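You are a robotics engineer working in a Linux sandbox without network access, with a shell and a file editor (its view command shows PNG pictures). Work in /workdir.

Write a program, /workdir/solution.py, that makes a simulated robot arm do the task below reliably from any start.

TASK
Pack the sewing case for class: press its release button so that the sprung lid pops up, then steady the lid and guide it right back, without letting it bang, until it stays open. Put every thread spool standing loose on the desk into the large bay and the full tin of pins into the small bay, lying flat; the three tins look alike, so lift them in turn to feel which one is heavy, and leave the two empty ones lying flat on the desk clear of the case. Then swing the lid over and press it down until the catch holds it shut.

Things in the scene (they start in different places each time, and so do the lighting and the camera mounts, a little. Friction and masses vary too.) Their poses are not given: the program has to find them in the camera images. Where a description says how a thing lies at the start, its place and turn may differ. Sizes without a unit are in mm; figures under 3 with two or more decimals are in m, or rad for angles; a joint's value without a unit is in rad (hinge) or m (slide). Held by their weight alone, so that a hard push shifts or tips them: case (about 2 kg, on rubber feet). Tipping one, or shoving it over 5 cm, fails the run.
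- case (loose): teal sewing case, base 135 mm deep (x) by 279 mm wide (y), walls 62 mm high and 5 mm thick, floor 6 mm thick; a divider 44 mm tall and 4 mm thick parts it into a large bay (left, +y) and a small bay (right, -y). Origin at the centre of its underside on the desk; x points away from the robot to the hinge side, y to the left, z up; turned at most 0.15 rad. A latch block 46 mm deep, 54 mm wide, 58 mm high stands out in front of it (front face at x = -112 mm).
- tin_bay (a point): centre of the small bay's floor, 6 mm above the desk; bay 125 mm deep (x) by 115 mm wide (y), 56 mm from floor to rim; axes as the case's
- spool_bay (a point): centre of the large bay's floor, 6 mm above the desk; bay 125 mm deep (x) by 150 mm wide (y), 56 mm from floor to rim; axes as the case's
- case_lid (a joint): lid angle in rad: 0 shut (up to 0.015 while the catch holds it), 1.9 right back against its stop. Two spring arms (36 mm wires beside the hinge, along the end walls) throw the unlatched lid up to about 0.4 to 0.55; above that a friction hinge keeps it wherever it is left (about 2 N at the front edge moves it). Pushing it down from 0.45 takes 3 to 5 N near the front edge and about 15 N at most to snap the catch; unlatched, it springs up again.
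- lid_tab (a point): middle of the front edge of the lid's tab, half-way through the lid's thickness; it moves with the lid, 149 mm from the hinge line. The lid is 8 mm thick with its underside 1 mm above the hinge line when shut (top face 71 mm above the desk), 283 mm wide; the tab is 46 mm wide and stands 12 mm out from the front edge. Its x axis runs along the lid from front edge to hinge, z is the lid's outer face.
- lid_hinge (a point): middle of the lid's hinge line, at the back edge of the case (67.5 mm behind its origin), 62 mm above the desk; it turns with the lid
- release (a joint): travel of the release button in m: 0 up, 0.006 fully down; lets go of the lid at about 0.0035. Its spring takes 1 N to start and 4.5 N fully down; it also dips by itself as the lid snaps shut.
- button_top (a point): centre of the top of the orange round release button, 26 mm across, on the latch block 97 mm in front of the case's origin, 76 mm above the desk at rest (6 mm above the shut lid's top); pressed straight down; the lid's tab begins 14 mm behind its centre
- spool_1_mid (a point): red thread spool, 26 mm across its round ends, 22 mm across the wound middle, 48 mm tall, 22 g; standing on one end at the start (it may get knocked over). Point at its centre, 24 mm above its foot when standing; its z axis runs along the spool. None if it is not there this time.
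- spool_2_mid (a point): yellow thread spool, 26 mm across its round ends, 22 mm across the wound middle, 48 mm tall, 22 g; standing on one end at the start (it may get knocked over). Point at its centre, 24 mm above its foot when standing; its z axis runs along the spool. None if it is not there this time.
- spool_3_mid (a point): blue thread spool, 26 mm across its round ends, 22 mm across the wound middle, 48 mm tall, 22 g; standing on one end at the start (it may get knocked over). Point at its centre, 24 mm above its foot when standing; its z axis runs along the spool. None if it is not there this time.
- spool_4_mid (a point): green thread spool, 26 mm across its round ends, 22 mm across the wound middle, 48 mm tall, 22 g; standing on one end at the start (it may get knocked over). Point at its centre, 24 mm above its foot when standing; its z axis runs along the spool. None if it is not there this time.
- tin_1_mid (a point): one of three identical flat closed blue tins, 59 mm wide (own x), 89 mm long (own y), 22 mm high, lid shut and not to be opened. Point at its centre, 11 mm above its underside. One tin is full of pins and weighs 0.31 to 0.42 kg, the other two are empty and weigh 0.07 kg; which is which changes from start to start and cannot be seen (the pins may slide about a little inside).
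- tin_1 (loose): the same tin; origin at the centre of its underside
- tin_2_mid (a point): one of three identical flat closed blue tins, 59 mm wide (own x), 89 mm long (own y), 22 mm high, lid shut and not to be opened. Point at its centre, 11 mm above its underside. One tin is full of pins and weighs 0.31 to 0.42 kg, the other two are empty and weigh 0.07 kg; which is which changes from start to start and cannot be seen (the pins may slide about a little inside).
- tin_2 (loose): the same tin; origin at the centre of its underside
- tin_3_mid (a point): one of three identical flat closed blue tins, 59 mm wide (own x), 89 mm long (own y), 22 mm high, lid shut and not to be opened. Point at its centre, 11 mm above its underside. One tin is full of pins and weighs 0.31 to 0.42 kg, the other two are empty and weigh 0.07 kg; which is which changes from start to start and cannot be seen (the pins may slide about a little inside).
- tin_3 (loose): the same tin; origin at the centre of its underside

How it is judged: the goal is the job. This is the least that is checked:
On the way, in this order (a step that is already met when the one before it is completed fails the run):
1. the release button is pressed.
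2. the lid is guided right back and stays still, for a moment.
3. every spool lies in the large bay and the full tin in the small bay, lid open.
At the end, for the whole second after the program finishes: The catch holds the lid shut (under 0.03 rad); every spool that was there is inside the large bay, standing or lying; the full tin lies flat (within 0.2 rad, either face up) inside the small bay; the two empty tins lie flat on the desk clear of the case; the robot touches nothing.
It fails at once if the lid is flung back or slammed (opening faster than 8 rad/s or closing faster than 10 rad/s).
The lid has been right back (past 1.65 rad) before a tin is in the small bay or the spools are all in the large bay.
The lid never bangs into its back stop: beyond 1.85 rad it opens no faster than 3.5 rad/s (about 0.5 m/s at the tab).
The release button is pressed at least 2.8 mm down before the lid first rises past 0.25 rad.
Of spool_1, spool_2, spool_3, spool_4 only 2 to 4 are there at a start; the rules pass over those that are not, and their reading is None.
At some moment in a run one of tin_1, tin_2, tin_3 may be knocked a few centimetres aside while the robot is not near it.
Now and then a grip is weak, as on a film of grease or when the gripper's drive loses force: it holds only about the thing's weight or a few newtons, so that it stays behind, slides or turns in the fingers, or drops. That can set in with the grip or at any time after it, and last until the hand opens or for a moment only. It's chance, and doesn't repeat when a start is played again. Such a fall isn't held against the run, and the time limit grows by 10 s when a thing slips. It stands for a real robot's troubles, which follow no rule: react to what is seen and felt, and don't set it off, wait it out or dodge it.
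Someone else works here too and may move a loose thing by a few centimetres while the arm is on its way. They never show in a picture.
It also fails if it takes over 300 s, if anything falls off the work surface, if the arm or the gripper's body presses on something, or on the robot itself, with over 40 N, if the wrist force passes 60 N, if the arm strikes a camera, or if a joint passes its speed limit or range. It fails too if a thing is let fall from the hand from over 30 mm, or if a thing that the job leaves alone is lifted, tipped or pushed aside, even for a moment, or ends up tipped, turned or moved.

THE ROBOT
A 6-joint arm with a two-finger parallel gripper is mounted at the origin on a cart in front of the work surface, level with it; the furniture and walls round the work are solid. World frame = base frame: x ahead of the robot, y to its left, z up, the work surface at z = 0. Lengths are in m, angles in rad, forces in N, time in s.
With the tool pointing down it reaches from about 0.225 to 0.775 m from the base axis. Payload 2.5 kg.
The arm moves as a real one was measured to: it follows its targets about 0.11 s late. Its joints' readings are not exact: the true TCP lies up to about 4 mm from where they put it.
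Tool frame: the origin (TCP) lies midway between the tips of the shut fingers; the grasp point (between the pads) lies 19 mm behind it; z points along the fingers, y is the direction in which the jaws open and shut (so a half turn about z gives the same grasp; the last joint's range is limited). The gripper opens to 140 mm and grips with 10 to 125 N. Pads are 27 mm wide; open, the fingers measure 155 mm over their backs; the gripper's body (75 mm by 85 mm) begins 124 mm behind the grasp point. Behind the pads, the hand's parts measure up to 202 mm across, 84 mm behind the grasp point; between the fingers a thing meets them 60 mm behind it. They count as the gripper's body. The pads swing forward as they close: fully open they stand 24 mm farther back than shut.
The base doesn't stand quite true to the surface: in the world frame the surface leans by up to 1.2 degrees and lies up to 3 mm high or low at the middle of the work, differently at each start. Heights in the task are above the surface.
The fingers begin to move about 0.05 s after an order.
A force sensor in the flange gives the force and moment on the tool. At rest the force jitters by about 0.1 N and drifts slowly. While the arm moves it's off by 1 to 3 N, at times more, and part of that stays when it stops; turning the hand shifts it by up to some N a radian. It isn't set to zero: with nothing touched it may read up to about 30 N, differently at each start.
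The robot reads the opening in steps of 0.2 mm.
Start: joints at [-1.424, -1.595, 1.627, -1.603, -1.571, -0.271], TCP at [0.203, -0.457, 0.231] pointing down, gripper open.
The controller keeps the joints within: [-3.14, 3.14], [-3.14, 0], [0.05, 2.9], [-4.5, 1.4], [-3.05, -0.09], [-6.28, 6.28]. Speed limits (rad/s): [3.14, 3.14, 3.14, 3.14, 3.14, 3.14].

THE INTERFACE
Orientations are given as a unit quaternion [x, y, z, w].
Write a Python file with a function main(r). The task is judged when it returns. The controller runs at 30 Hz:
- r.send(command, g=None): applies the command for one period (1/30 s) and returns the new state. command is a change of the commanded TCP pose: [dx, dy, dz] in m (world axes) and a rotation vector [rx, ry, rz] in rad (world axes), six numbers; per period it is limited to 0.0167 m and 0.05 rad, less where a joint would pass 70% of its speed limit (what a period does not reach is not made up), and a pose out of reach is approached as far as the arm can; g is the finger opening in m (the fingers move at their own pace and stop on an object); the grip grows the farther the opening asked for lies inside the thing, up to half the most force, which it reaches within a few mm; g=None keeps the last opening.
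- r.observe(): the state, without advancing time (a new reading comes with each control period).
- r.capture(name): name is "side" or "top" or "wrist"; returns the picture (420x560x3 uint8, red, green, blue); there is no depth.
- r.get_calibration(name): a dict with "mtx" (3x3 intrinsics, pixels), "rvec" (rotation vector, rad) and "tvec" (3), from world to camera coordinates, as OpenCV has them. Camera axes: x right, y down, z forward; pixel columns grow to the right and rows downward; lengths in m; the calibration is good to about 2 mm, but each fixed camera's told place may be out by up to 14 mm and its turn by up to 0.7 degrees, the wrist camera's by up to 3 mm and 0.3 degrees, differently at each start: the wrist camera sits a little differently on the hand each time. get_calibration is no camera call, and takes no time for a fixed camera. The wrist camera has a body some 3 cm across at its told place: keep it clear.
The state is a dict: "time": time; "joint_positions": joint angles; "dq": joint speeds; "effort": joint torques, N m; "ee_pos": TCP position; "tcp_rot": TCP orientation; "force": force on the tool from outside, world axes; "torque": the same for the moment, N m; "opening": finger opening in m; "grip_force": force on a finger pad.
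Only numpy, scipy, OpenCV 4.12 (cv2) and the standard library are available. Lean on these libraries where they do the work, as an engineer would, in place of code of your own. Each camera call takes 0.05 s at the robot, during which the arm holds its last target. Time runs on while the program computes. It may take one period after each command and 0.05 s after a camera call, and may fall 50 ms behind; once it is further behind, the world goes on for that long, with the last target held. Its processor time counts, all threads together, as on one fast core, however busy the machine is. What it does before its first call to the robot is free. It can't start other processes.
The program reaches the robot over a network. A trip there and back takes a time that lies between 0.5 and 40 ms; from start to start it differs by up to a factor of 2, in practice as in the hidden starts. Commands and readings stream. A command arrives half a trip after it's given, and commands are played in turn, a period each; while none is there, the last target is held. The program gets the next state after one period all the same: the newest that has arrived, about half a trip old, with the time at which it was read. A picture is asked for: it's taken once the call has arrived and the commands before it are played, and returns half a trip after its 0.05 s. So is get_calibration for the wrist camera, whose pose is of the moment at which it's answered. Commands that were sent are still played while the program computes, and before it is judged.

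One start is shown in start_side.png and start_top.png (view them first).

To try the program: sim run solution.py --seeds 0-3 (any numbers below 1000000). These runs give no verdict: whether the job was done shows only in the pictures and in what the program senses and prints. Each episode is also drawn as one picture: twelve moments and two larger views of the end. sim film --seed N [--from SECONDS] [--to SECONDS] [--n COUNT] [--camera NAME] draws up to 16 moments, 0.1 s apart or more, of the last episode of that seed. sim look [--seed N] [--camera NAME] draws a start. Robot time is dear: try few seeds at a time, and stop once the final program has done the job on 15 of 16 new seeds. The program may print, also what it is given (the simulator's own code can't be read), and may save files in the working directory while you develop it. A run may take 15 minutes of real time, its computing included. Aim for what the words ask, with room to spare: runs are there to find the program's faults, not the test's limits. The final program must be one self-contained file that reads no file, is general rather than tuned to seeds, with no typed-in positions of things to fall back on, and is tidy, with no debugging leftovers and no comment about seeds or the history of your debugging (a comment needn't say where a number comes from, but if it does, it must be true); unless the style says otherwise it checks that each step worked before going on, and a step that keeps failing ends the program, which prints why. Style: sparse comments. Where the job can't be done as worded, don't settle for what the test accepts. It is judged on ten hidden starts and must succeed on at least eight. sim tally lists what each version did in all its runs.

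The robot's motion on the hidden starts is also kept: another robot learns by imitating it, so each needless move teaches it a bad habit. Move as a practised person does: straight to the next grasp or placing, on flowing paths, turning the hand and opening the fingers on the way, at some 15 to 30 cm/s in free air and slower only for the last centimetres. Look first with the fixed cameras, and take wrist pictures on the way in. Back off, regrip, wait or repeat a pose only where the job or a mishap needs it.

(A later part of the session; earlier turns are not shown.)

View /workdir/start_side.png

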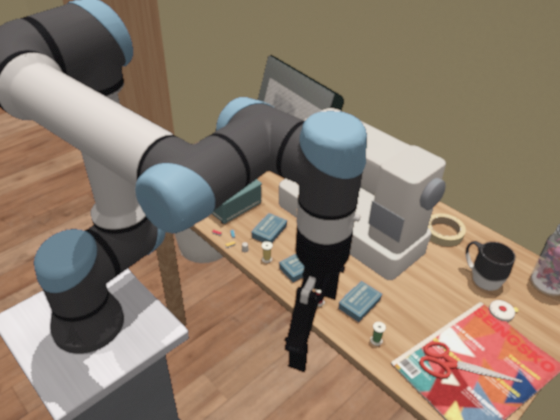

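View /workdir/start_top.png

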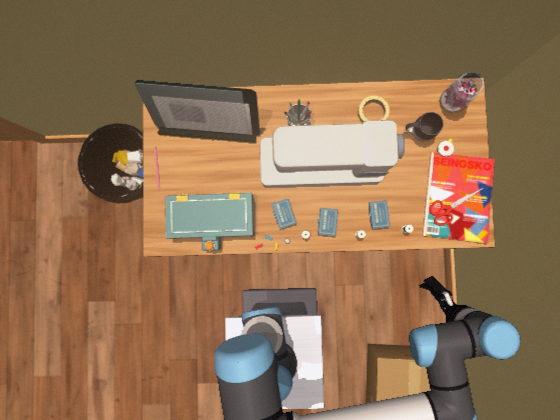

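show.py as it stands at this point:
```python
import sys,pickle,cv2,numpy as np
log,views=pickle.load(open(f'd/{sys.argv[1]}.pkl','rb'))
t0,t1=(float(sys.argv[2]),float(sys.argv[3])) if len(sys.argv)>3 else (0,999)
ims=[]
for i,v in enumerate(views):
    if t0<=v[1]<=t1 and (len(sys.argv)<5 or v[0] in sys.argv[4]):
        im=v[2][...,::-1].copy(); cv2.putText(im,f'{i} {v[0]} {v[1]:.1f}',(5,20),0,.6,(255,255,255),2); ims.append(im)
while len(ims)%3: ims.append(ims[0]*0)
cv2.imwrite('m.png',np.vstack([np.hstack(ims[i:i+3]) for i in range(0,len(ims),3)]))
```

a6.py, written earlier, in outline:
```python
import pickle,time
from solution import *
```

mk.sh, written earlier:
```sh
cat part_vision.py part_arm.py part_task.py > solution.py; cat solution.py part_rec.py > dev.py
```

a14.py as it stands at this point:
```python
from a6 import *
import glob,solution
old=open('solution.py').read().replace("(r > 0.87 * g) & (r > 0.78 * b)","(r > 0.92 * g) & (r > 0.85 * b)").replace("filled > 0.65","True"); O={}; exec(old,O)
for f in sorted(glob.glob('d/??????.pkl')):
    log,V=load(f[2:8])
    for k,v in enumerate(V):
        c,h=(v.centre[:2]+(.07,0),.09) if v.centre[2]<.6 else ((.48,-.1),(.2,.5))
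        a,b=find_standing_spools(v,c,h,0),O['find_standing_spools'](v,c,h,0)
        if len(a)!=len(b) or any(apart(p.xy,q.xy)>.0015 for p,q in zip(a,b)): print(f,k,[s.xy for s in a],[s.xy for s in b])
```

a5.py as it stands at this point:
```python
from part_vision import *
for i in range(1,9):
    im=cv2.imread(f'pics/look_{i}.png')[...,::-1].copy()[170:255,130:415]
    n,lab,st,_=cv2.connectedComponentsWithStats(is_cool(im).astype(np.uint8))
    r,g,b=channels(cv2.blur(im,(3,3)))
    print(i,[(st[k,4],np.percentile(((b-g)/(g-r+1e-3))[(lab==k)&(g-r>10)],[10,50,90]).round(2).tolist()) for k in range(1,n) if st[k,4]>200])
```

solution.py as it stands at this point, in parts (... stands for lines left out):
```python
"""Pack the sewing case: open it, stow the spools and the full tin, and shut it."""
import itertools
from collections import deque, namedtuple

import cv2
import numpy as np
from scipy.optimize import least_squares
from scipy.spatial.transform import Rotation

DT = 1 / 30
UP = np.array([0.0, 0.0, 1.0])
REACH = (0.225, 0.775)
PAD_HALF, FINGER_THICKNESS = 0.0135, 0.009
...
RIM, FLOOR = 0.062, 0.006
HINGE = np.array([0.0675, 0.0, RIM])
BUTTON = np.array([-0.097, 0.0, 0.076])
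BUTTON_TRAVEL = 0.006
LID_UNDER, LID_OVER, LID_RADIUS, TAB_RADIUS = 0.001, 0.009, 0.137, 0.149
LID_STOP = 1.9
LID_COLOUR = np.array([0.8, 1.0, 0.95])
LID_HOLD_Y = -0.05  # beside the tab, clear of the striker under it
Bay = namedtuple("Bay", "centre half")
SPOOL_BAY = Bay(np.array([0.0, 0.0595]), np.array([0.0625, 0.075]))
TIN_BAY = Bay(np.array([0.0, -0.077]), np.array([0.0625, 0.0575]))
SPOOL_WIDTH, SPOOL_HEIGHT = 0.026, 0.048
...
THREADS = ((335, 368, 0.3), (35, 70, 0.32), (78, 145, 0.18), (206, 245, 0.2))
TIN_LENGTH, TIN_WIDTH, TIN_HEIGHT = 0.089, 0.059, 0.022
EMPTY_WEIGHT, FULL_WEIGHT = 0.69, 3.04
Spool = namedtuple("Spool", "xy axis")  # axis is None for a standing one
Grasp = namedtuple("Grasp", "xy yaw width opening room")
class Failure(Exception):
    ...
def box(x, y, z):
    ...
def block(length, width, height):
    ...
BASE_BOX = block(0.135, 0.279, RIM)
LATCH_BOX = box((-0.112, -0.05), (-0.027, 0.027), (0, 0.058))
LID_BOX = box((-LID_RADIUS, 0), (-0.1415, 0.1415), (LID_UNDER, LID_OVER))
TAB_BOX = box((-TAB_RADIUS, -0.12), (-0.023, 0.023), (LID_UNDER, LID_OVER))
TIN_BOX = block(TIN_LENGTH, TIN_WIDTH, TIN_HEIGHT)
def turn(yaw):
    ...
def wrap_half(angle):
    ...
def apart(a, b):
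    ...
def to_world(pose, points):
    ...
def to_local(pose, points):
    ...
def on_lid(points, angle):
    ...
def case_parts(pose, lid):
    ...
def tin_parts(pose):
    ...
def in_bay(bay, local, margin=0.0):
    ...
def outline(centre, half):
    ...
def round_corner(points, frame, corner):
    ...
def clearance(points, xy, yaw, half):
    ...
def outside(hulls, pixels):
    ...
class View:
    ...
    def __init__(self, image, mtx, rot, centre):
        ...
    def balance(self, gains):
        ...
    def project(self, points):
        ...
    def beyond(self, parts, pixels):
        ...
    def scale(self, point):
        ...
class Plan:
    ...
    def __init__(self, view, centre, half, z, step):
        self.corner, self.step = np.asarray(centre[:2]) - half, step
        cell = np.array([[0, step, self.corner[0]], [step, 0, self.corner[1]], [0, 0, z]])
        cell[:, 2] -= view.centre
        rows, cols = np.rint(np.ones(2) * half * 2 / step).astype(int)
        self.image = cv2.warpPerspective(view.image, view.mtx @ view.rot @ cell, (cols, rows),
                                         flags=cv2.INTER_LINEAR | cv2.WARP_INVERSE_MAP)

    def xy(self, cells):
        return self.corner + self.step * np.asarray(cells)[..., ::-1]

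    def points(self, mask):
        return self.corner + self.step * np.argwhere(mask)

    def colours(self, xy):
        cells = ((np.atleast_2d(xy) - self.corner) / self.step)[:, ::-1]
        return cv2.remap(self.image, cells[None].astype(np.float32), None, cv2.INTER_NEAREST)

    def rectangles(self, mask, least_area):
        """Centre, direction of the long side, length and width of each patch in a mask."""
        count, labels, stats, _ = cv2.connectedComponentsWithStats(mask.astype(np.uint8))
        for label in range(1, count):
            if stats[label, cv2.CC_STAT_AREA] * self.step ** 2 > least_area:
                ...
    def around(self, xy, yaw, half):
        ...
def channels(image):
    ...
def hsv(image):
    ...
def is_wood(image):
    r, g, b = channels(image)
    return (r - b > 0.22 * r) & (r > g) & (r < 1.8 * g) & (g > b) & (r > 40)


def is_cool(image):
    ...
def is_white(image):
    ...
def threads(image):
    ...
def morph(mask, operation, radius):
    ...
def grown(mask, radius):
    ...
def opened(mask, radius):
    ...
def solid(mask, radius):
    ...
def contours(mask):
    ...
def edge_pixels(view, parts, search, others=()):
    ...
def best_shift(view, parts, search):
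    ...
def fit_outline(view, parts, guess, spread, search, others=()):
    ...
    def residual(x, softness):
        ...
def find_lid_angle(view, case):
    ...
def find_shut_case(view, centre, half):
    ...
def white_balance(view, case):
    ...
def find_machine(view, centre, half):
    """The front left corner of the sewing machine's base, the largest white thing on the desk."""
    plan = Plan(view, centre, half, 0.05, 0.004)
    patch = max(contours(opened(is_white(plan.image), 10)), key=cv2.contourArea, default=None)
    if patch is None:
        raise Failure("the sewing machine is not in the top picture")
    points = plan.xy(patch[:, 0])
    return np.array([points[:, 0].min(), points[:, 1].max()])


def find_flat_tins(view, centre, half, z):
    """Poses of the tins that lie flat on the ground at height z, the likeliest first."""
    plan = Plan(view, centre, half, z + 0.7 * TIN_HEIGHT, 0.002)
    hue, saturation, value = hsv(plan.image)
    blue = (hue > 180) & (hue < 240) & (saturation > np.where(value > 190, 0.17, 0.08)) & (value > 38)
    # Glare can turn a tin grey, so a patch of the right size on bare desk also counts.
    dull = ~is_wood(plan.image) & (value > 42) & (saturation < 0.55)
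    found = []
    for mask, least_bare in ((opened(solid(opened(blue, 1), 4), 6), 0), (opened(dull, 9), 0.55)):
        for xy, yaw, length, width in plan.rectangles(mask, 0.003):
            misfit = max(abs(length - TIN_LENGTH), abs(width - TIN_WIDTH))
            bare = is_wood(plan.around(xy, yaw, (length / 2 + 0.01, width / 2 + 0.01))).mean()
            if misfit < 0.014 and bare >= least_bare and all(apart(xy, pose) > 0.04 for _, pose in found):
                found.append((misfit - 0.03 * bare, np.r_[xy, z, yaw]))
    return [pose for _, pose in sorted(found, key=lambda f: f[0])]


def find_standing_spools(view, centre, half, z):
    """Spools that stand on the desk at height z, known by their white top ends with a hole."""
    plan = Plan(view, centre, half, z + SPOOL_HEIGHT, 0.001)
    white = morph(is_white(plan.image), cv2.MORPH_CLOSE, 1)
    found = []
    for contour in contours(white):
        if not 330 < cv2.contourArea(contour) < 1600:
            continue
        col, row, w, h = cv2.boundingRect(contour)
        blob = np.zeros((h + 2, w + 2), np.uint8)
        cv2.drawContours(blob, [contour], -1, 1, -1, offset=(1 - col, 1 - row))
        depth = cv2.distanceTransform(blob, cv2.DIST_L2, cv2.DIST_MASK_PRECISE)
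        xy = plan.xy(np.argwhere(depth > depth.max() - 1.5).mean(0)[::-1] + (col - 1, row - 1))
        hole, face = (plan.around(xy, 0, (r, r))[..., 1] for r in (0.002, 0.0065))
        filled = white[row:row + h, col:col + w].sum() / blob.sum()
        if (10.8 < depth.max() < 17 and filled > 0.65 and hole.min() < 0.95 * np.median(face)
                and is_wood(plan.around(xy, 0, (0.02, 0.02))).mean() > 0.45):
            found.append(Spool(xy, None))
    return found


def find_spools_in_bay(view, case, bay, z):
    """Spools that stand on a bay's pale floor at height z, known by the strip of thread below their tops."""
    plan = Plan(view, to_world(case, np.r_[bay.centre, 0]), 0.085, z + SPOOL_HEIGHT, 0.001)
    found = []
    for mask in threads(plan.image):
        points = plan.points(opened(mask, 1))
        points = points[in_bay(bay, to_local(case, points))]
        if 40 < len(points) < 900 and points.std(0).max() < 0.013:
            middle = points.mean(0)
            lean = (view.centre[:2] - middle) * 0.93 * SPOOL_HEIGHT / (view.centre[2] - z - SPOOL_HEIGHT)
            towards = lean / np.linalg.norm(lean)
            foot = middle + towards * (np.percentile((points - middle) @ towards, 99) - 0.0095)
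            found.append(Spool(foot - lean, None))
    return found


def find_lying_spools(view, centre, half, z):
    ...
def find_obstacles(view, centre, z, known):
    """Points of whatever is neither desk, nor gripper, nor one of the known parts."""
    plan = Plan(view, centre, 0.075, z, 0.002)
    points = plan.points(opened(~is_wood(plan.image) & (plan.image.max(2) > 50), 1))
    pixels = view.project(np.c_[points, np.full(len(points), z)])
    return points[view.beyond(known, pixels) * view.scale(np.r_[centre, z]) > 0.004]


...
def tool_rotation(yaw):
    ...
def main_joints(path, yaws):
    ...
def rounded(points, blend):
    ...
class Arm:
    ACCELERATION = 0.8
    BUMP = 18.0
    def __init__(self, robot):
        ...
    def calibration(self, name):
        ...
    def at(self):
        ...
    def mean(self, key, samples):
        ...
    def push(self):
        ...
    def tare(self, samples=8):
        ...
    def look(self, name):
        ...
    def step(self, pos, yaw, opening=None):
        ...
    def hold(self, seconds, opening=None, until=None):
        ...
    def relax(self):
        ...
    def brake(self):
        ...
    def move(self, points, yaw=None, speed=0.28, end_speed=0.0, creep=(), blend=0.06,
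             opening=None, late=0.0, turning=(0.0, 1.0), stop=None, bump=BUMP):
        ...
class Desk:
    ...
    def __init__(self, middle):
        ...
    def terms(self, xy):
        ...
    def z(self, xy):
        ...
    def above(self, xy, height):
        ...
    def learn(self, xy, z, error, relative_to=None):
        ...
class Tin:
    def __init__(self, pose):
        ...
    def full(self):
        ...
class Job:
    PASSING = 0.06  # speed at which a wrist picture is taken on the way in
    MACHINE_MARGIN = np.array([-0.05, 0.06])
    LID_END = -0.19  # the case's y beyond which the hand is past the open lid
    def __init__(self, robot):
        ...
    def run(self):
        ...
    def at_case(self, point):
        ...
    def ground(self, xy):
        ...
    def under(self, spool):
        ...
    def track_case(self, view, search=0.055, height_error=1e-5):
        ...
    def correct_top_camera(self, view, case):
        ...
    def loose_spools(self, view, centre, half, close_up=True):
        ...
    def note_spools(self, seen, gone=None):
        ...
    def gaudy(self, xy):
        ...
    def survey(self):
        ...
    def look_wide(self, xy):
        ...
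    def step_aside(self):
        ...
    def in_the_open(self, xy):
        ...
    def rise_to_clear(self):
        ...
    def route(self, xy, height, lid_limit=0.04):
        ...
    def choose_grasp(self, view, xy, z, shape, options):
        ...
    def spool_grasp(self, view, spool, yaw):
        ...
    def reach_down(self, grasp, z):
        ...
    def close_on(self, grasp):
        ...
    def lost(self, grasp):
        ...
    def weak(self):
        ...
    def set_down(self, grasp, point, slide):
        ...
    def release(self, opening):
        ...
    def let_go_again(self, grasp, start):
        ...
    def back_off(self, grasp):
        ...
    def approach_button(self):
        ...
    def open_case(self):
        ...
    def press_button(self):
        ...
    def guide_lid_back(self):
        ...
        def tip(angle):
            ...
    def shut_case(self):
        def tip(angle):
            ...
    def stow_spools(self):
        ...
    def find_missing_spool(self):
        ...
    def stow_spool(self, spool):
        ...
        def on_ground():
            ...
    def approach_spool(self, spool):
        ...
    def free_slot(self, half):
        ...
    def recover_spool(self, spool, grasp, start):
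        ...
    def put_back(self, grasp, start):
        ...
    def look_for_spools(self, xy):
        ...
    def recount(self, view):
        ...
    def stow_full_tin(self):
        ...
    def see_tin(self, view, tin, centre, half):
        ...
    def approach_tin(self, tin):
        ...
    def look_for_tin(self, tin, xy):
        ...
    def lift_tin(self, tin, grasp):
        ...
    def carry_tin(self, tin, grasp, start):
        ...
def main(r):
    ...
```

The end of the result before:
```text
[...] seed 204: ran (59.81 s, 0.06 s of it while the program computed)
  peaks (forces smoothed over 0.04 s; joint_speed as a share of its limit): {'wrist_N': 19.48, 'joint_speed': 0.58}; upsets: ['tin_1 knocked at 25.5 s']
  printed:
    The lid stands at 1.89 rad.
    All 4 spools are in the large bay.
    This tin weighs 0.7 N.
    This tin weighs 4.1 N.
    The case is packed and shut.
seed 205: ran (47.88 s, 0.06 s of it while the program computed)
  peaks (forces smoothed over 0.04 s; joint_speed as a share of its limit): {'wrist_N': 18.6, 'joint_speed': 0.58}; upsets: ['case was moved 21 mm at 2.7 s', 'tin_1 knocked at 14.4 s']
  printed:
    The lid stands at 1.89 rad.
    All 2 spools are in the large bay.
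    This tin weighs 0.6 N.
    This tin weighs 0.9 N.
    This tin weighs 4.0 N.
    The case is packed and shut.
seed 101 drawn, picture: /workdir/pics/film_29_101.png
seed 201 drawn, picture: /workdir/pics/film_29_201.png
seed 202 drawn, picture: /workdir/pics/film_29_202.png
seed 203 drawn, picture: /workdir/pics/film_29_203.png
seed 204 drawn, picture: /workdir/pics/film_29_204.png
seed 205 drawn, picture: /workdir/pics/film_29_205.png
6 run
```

```bash
cd /workdir; sim run dev.py --seeds 201,203 | grep -v set_down | tee o.txt; k=($(grep key o.txt | awk '{print $2}')); python3 show.py ${k[0]} 28 45; cp m.png m2.png; python3 show.py ${k[1]} 5 50
```

View /workdir/m2.png

View /workdir/m.png

```text
seed 201: ran (41.18 s, 0.05 s of it while the program computed)
  peaks (forces smoothed over 0.04 s; joint_speed as a share of its limit): {'wrist_N': 23.57, 'joint_speed': 0.58}; upsets: ['tin_2 knocked at 11.5 s']
  printed:
    key f187fa
      3.2 case moved 9.0
    The lid stands at 1.89 rad.
      lid 1.8902564102564103 [ 0.4884  0.2274 -0.001   0.0943] [ 0.0008 -0.0005  0.0023]
    All 3 spools are in the large bay.
    This tin weighs 0.5 N.
      38.9-38.9 see_tin -> False
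      38.9-39.8 look_wide -> 
      39.8-39.8 see_tin -> False
    Stopped: a tin is not to be seen lying flat where it went
    grip fell at []
seed 203: ran (104.87 s, 0.12 s of it while the program computed)
  peaks (forces smoothed over 0.04 s; joint_speed as a share of its limit): {'wrist_N': 24.81, 'joint_speed': 0.58}; upsets: ['spool_1 was moved 23 mm at 8.7 s', 'tin_3 knocked at 15.7 s']
  printed:
    key 5b05d6
      3.3 case moved 23.0
      6.7 case moved 3.1
    The lid stands at 1.89 rad.
      lid 1.8902564102564103 [ 0.5104  0.2057 -0.0051 -0.0814] [ 0.0002 -0.0001  0.0007]
    The spool is not where it was seen.
      26.1-26.9 look_wide -> 
      22.6-26.9 stow_spool -> False
      26.9-30.2 look_wide -> 
      30.2-30.2 recount -> None
      30.2-31.4 look_wide -> 
      31.4-31.4 recount -> None
      31.4-33.0 step_aside -> None
    The spool is not where it was seen.
      36.7-37.8 look_wide -> 
      33.0-37.8 stow_spool -> False
      37.8-41.3 look_wide -> 
      41.3-41.3 recount -> None
      41.3-42.5 look_wide -> 
      42.5-42.5 recount -> None
      42.5-44.1 step_aside -> None
    The spool is not where it was seen.
      47.8-48.9 look_wide -> 
      44.1-48.9 stow_spool -> False
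      48.9-52.4 look_wide -> 
      52.4-52.4 recount -> None
      52.4-53.6 look_wide -> 
      53.6-53.6 recount -> None
      53.6-55.2 step_aside -> None
    The spool is not where it was seen.
      58.9-60.0 look_wide -> 
      55.2-60.0 stow_spool -> False
      60.0-63.5 look_wide -> 
      63.5-63.5 recount -> None
      63.5-64.7 look_wide -> 
      64.7-64.7 recount -> None
      64.7-66.3 step_aside -> None
    The spool is not where it was seen.
      70.0-71.1 look_wide -> 
      66.3-71.1 stow_spool -> False
      71.1-74.6 look_wide -> 
      74.6-74.6 recount -> None
      74.6-75.8 look_wide -> 
      75.8-75.8 recount -> None
      75.8-77.5 step_aside -> None
    The spool is not where it was seen.
      80.6-81.4 look_wide -> 
      77.5-81.4 stow_spool -> False
      81.4-84.7 look_wide -> 
      84.7-84.7 recount -> None
      84.7-85.9 look_wide -> 
      85.9-85.9 recount -> None
      85.9-87.5 step_aside -> None
    The spool is not where it was seen.
      91.2-92.3 look_wide -> 
      87.5-92.3 stow_spool -> False
      92.3-95.8 look_wide -> 
      95.8-95.8 recount -> None
      95.8-97.0 look_wide -> 
      97.0-97.0 recount -> None
      97.0-98.7 step_aside -> None
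    The spool is not where it was seen.
      102.4-103.5 look_wide -> 
      98.7-103.5 stow_spool -> False
    Stopped: a spool cannot be got into its bay
    grip fell at []
seed 201 drawn, picture: /workdir/pics/film_31_201.png
seed 203 drawn, picture: /workdir/pics/film_31_203.png
2 run
```

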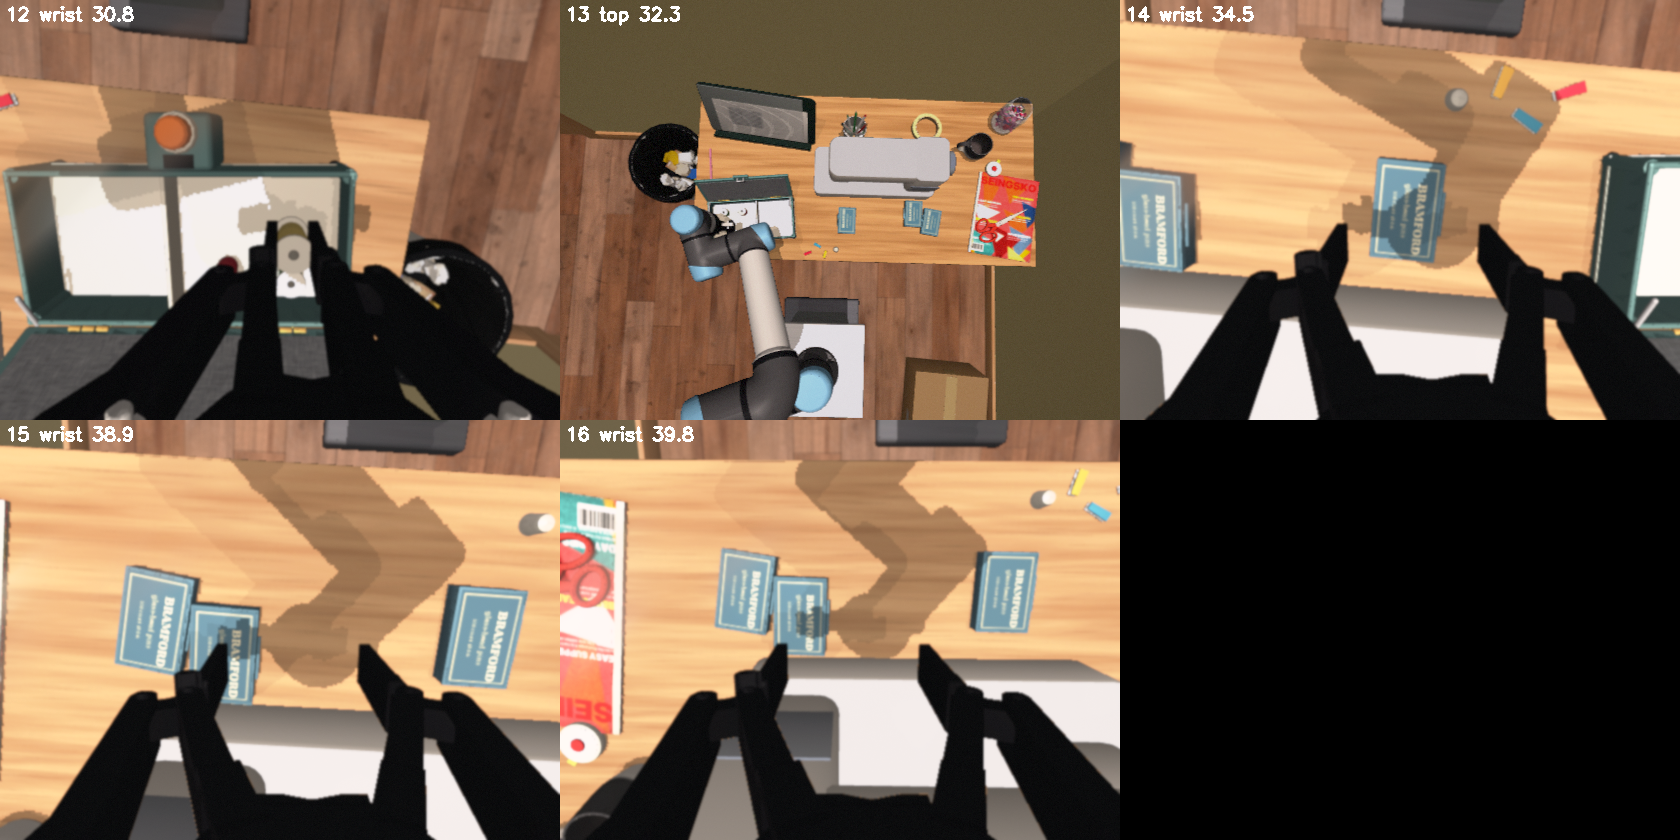

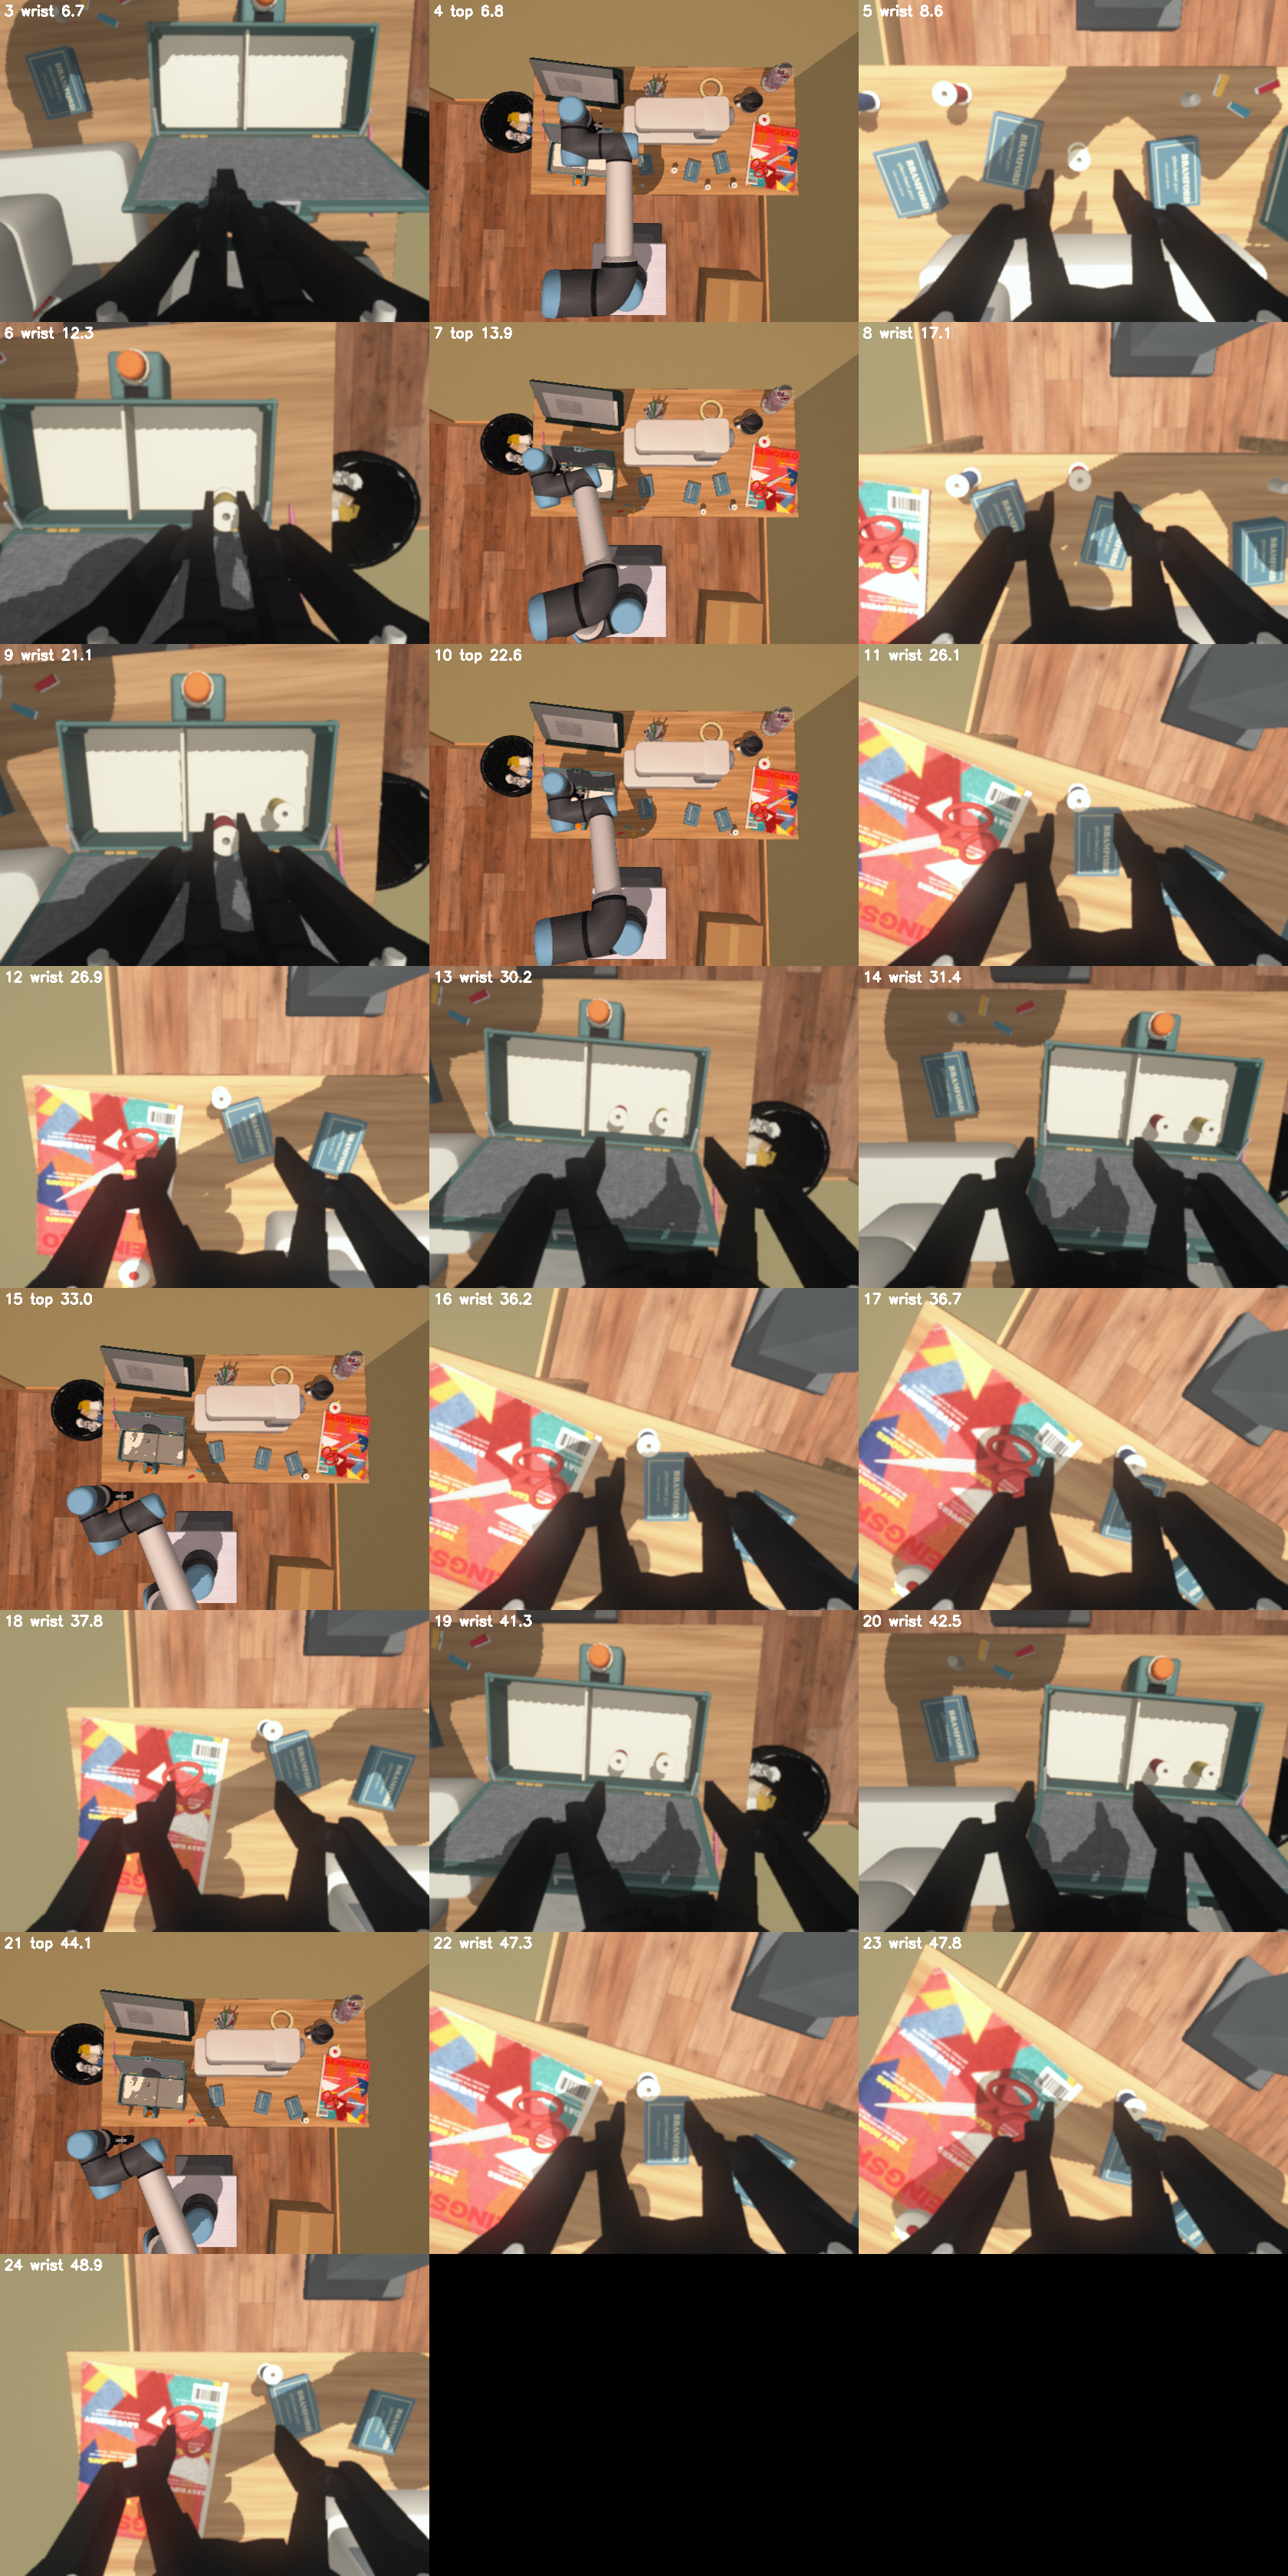

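```bash
cd /workdir; cat > a15.py <<'E'
from a6 import *
_,V=load('5b05d6'); _,W=load('4a8e00'); o=[]
for v,c in [(V[k],(.41,-.45)) for k in (11,12,16,18,22)]+[(W[11],(.4,.28))]:
    p=Plan(v,c,.07,.048,.001); r,g,b=channels(p.image); bl=b/(r+1)
    print([s.xy for s in find_standing_spools(v,c,.08,0)],p.image[45,100],p.image[30,70],p.image[70,110])
    o.append(np.vstack([p.image[...,::-1],np.dstack([is_white(p.image)*255,is_wood(p.image)*160,bl*0]).astype(np.uint8),np.dstack([np.clip((bl-.5)*500,0,255)]*3).astype(np.uint8)]))
cv2.imwrite('m.png',cv2.resize(np.hstack(o),None,fx=2,fy=2,interpolation=0))
E
python3 a15.py
```

View /workdir/m.png

```text
[array([ 0.4118, -0.519 ])] [183 157 133] [250 254 250] [158 156 138]
[array([ 0.4147, -0.5179])] [242 206 148] [246 238 208] [236 240 224]
[array([ 0.412, -0.519])] [173 153 131] [250 254 251] [160 157 138]
[] [241 204 146] [244 217 157] [149 150 132]
[array([ 0.4118, -0.5191])] [160 145 131] [250 252 246] [160 157 138]
[] [187 137  97] [185 132  99] [123  95  71]
```

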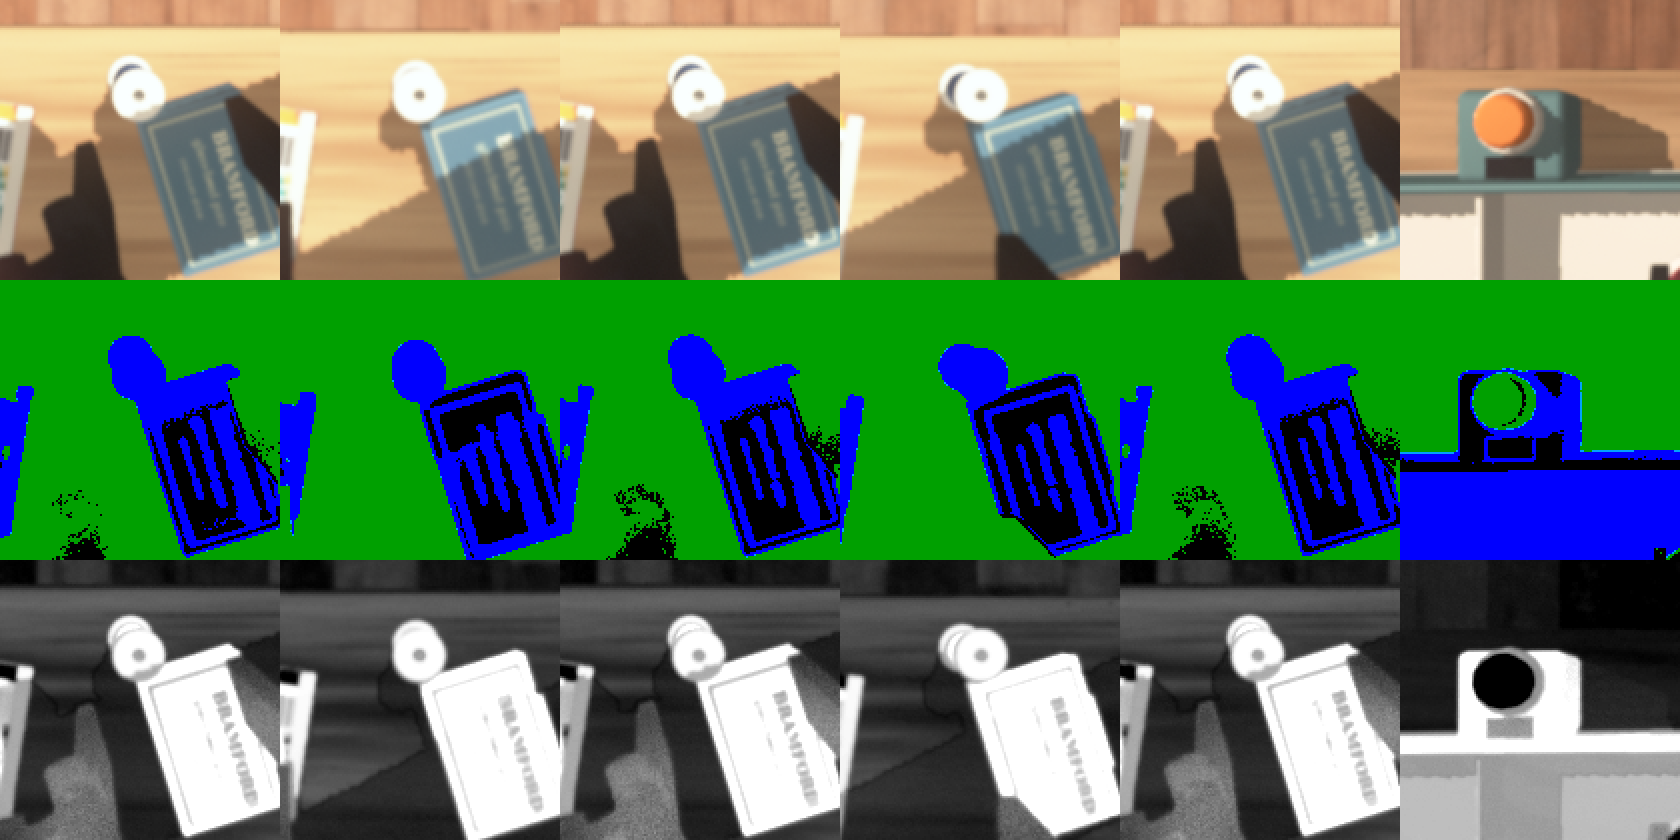

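```bash
cd /workdir; cp solution.py old.py; python3 - <<'E'
def rep(a,b,n=1):
    global s
    assert s.count(a)>=1,a
    s=s.replace(a,b)
s=open('part_vision.py').read()
a=s.index("def find_standing_spools"); b=s.index("def find_spools_in_bay")
s=s[:a]+'''def find_standing_spools(view, centre, half, z):
    """Spools that stand on the desk at height z, known by their white top ends with a hole."""
    plan = Plan(view, centre, half, z + SPOOL_HEIGHT, 0.001)
    white = is_white(plan.image).astype(np.float32)
    green = cv2.GaussianBlur(plan.image[..., 1].astype(np.float32), (5, 5), 1)
    depth = cv2.blur(1 - green / (cv2.morphologyEx(green, cv2.MORPH_CLOSE, np.ones((11, 11))) + 1), (3, 3))
    holes = (depth > 0.03) & (depth == cv2.dilate(depth, np.ones((9, 9)))) & (cv2.blur(white, (15, 15)) > 0.75)
    angles = np.linspace(0, 2 * np.pi, 32)
    circle = np.c_[np.cos(angles), np.sin(angles)]
    found = []
    for xy in plan.points(holes)[np.argsort(-depth[holes])]:
        inner, outer, beyond = (xy + radius * circle for radius in (0.0065, 0.0095, 0.0175))
        face = plan.sample(green, outer)
        plain = np.abs(np.diff(face)).sum() < 1.8 * face.max() and face.min() > 0.4 * face.max()
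        round_white = plan.sample(white, np.r_[inner, outer]).mean() > 0.9 and plain
        if round_white and is_wood(plan.colours(beyond)).mean() > 0.3 and all(apart(xy, s.xy) > 0.02 for s in found):
            found.append(Spool(xy, None))
    return found


'''+s[b:]
rep('''    def colours(self, xy):
        cells = ((np.atleast_2d(xy) - self.corner) / self.step)[:, ::-1]
        return cv2.remap(self.image, cells[None].astype(np.float32), None, cv2.INTER_NEAREST)
''','''    def sample(self, layer, xy):
        cells = ((xy - self.corner) / self.step)[:, ::-1]
        return cv2.remap(layer, cells[None].astype(np.float32), None, cv2.INTER_NEAREST)

    def colours(self, xy):
        return self.sample(self.image, xy)
''')
rep('''    def xy(self, cells):
        return self.corner + self.step * np.asarray(cells)[..., ::-1]

''','')
rep('''    points = plan.xy(patch[:, 0])
    return np.array([points[:, 0].min(), points[:, 1].max()])''','''    return plan.corner + plan.step * np.array([patch[:, 0, 1].min(), patch[:, 0, 0].max()])''')
rep("    return (r - b > 0.22 * r) &","    return (r - b > np.where(r > 235, 0.18, 0.22) * r) &")
a=s.index("    found = []\n    for mask, least_bare"); b=s.index("def find_standing_spools")
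s=s[:a]+'''    blue = opened(solid(opened(blue, 1), 3), 5)
    found = []
    for mask, least_bare in ((blue, 0), (opened(dull, 9), 0.55)):
        for xy, yaw, length, width in plan.rectangles(mask, 0.003):
            misfit = max(abs(length - TIN_LENGTH), abs(width - TIN_WIDTH))
            if misfit < 0.014:
                places = [(xy, yaw)]
            elif mask is blue and 0.05 < width and length < 0.25:
                places, misfit = split_tins(plan, blue, value < 38, xy, length / 2 + 0.02), 0.01
            else:
                continue
            for xy, yaw in places:
                bare = is_wood(plan.around(xy, yaw, (TIN_LENGTH / 2 + 0.01, TIN_WIDTH / 2 + 0.01))).mean()
                if bare >= least_bare and all(apart(xy, pose) > 0.04 for _, pose in found):
                    found.append((misfit - 0.03 * bare, np.r_[xy, z, yaw]))
    return [pose for _, pose in sorted(found, key=lambda f: f[0])]


def split_tins(plan, blue, hidden, centre, half):
    """Centres and directions of tins that touch, found by fitting tin shapes into their common patch."""
    low = np.maximum((centre - half - plan.corner) / plan.step, 0).astype(int)
    window = tuple(slice(start, start + int(2 * half / plan.step)) for start in low)
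    evidence = np.where(blue, 1, np.where(hidden, 0.4, 0))[window].astype(np.float32)
    cells = np.moveaxis(np.mgrid[-30:31, -30:31], 0, -1) * plan.step
    shapes = []
    for yaw in np.arange(-16, 16) * np.pi / 32:
        beyond = (np.abs(cells @ turn(yaw)[:2, :2]) - (TIN_LENGTH / 2, TIN_WIDTH / 2)).max(-1)
        inside, rim = beyond < -0.002, np.abs(beyond - 0.004) < 0.003
        shapes.append((yaw, inside, (inside / inside.sum() - 0.25 * rim / rim.sum()).astype(np.float32)))
    places = []
    while len(places) < 3:
        fits = [cv2.minMaxLoc(cv2.filter2D(evidence, -1, kernel, borderType=cv2.BORDER_CONSTANT))
                for _, _, kernel in shapes]
        best = np.argmax([fit[1] for fit in fits])
        (_, score, _, (col, row)), (yaw, inside, _) = fits[best], shapes[best]
        if score < 0.76:
            break
        places.append((plan.corner + plan.step * (low + (row, col)), yaw))
        rows, cols = (np.argwhere(inside) - 30 + (row, col)).T
        evidence[np.clip(rows, 0, len(evidence) - 1), np.clip(cols, 0, evidence.shape[1] - 1)] = 0
    return places if len(places) > 1 else []


'''+s[b:]
rep("plan = Plan(view, centre, 0.075, z, 0.002)","plan = Plan(view, centre, 0.11, z, 0.0025)")
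rep("from scipy.optimize import least_squares","from scipy.optimize import least_squares, linear_sum_assignment")
open('part_vision.py','w').write(s)
E
sh mk.sh; cat > a14.py <<'E'
from a6 import *
import glob,old
area=(0.5,0),(0.275,0.775); bad=[]; T=[];T2=[]; d=[]
def cmp(tag,v,c,h):
    t=time.time(); a=find_standing_spools(v,c,h,0); T.append(time.time()-t); b=old.find_standing_spools(v,c,h,0)
    for A,B,col in ((a,b,(0,200,0)),(b,a,(0,0,255))):
        for s in A:
            m=min([apart(s.xy,q.xy) for q in B]+[1]); 
            if m<.003: d.append(m)
            else:
                im=cv2.resize(Plan(v,s.xy,.035,.048,.001).image[...,::-1],None,fx=2,fy=2); cv2.putText(im,tag,(2,12),0,.4,col); cv2.circle(im,(70,70),26,col); bad.append(im)
    t=time.time(); a=find_flat_tins(v,c,h,0); T2.append(time.time()-t); b=old.find_flat_tins(v,c,h,0)
    if len(a)!=len(b): print(tag,'tins',np.round(a,3).tolist(),len(b),round(T2[-1],3))
for f in sorted(glob.glob('d/??????.pkl')):
    log,V=load(f[2:8])
    for k,v in enumerate(V[:26]):
        cmp(f'{f[2:8]} {k}',v,*((v.centre[:2]+(.07,0),(.12,.16)) if v.centre[2]<.6 else ((.48,-.1),(.2,.5))))
_,A=load('203592')
for i in [*range(1,9),*range(11,27)]:
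    v=View(cv2.imread(f'pics/look_{i}.png')[...,::-1].copy(),A[0].mtx,A[0].rot,A[0].centre)
    c=find_shut_case(v,*area); v.balance(white_balance(v,c)); cmp(f'look{i}',v,*area)
print(len(d)//2,np.mean(d),max(T),np.median(T),max(T2),np.median(T2),len(bad))
bad=bad[:96]
while len(bad)%12: bad.append(bad[0]*0)
cv2.imwrite('m.png',np.vstack([np.hstack(bad[i:i+12]) for i in range(0,len(bad),12)]))
E
python3 a14.py
```

View /workdir/m.png

```text
0e5587 2 tins [[0.473, -0.374, 0.0, -0.039], [0.499, -0.235, 0.0, -0.225], [0.496, -0.036, 0.0, -0.155], [0.492, 0.32, 0.0, -0.589], [0.47, 0.268, 0.0, -0.589]] 3 0.165
203592 2 tins [[0.501, -0.373, 0.0, 0.095], [0.5, -0.214, 0.0, -0.098], [0.425, -0.544, 0.0, 1.241]] 4 0.064
203592 4 tins [[0.498, -0.214, 0.0, -0.172], [0.501, -0.373, 0.0, 0.102], [0.425, -0.544, 0.0, 1.241]] 4 0.066
203592 19 tins [[0.569, 0.118, 0.0, 1.473], [0.497, 0.128, 0.0, 1.473]] 0 0.095
464177 9 tins [[0.491, -0.378, 0.0, -0.103], [0.495, -0.23, 0.0, -0.003], [0.486, -0.064, 0.0, -0.253], [0.368, 0.352, 0.0, -1.567], [0.55, 0.378, 0.0, -0.041]] 6 0.066
464177 15 tins [[0.491, -0.378, 0.0, -0.1], [0.495, -0.23, 0.0, 0.005], [0.484, -0.064, 0.0, -0.341]] 4 0.069
464177 17 tins [[0.473, 0.188, 0.0, 1.473], [0.529, 0.18, 0.0, 1.473]] 0 0.094
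4a8e00 12 tins [[0.484, -0.453, 0.0, 0.058], [0.502, -0.127, 0.0, 0.194], [0.5, -0.273, 0.0, -0.42]] 4 0.07
4a8e00 15 tins [[0.555, 0.191, 0.0, -1.571], [0.497, 0.191, 0.0, -1.571]] 0 0.097
5b05d6 7 tins [[0.469, -0.276, 0.0, -0.205], [0.495, -0.073, 0.0, 0.116], [0.506, -0.405, 0.0, 0.206], [0.425, 0.355, 0.0, -1.55]] 5 0.046
5b05d6 11 tins [[0.442, -0.41, 0.0, 0.345], [0.416, -0.557, 0.0, 1.322]] 1 0.002
5b05d6 18 tins [[0.436, -0.408, 0.0, 0.411], [0.417, -0.556, 0.0, 1.319]] 1 0.002
5b05d6 22 tins [[0.44, -0.409, 0.0, 0.292], [0.416, -0.557, 0.0, 1.334]] 1 0.002
629142 19 tins [[0.417, -0.303, 0.0, 0.032], [0.417, -0.556, 0.0, 1.326]] 1 0.002
629142 21 tins [[0.487, -0.029, 0.0, 0.245], [0.496, -0.216, 0.0, -0.241], [0.415, -0.295, 0.0, 0.083]] 4 0.067
958193 9 tins [[0.43, -0.187, 0.0, -0.004], [0.468, -0.298, 0.0, -0.244], [0.497, -0.039, 0.0, 0.098]] 4 0.171
958193 14 tins [[0.556, 0.168, 0.0, -1.374], [0.496, 0.164, 0.0, -1.473]] 0 0.096
bbd74b 7 tins [[0.478, -0.278, 0.0, 0.137], [0.477, -0.114, 0.0, 0.278], [0.462, -0.433, 0.0, -0.022]] 4 0.181
bbd74b 18 tins [[0.616, 0.105, 0.0, -1.374], [0.558, 0.097, 0.0, -1.276]] 0 0.088
d1c418 12 tins [[0.489, -0.369, 0.0, -0.498], [0.488, -0.227, 0.0, 0.153], [0.491, -0.066, 0.0, -0.099]] 4 0.066
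d1c418 15 tins [[0.487, -0.227, 0.0, 0.109], [0.491, -0.369, 0.0, -0.406], [0.489, -0.067, 0.0, -0.237]] 4 0.115
d1c418 17 tins [[0.556, 0.135, 0.0, 1.473], [0.484, 0.139, 0.0, 1.473]] 0 0.092
d73697 2 tins [[0.498, -0.235, 0.0, -0.201], [0.473, -0.373, 0.0, -0.047], [0.496, -0.036, 0.0, -0.162], [0.448, 0.312, 0.0, 1.276], [0.496, 0.282, 0.0, 1.276]] 3 0.147
d73697 9 tins [[0.474, -0.364, 0.0, 0.12], [0.499, -0.226, 0.0, -0.211], [0.496, -0.026, 0.0, -0.144], [0.422, 0.364, 0.0, -1.434]] 5 0.066
d73697 12 tins [[0.5, -0.225, 0.0, -0.201], [0.474, -0.365, 0.0, 0.044], [0.496, -0.026, 0.0, -0.16]] 4 0.181
e0386e 19 tins [[0.542, 0.139, 0.0, 1.473], [0.614, 0.129, 0.0, 1.374]] 0 0.094
f187fa 7 tins [[0.499, -0.091, 0.0, 0.026], [0.5, -0.376, 0.0, -0.098], [0.526, -0.318, 0.0, 0.0]] 1 0.17
f187fa 10 tins [[0.5, -0.091, 0.0, 0.065], [0.5, -0.376, 0.0, -0.098], [0.526, -0.318, 0.0, 0.0]] 1 0.284
f187fa 13 tins [[0.5, -0.091, 0.0, 0.043], [0.5, -0.376, 0.0, -0.098], [0.526, -0.318, 0.0, 0.0], [0.312, 0.364, 0.0, -1.3]] 2 0.168
f6c953 12 tins [[0.492, -0.241, 0.0, -0.363], [0.444, -0.443, 0.0, -0.094], [0.488, -0.109, 0.0, -0.225]] 4 0.066
f6c953 16 tins [[0.575, 0.14, 0.0, -1.473], [0.633, 0.144, 0.0, -1.473]] 0 0.099
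look7 tins [[0.498, -0.248, 0.0, 0.027], [0.498, -0.386, 0.0, -0.233], [0.509, -0.029, 0.0, -0.27], [0.407, -0.539, 0.0, 1.239]] 3 0.018
228 0.0013369000235092705 0.03478050231933594 0.00436556339263916 0.28428220748901367 0.0023804903030395508 444
```

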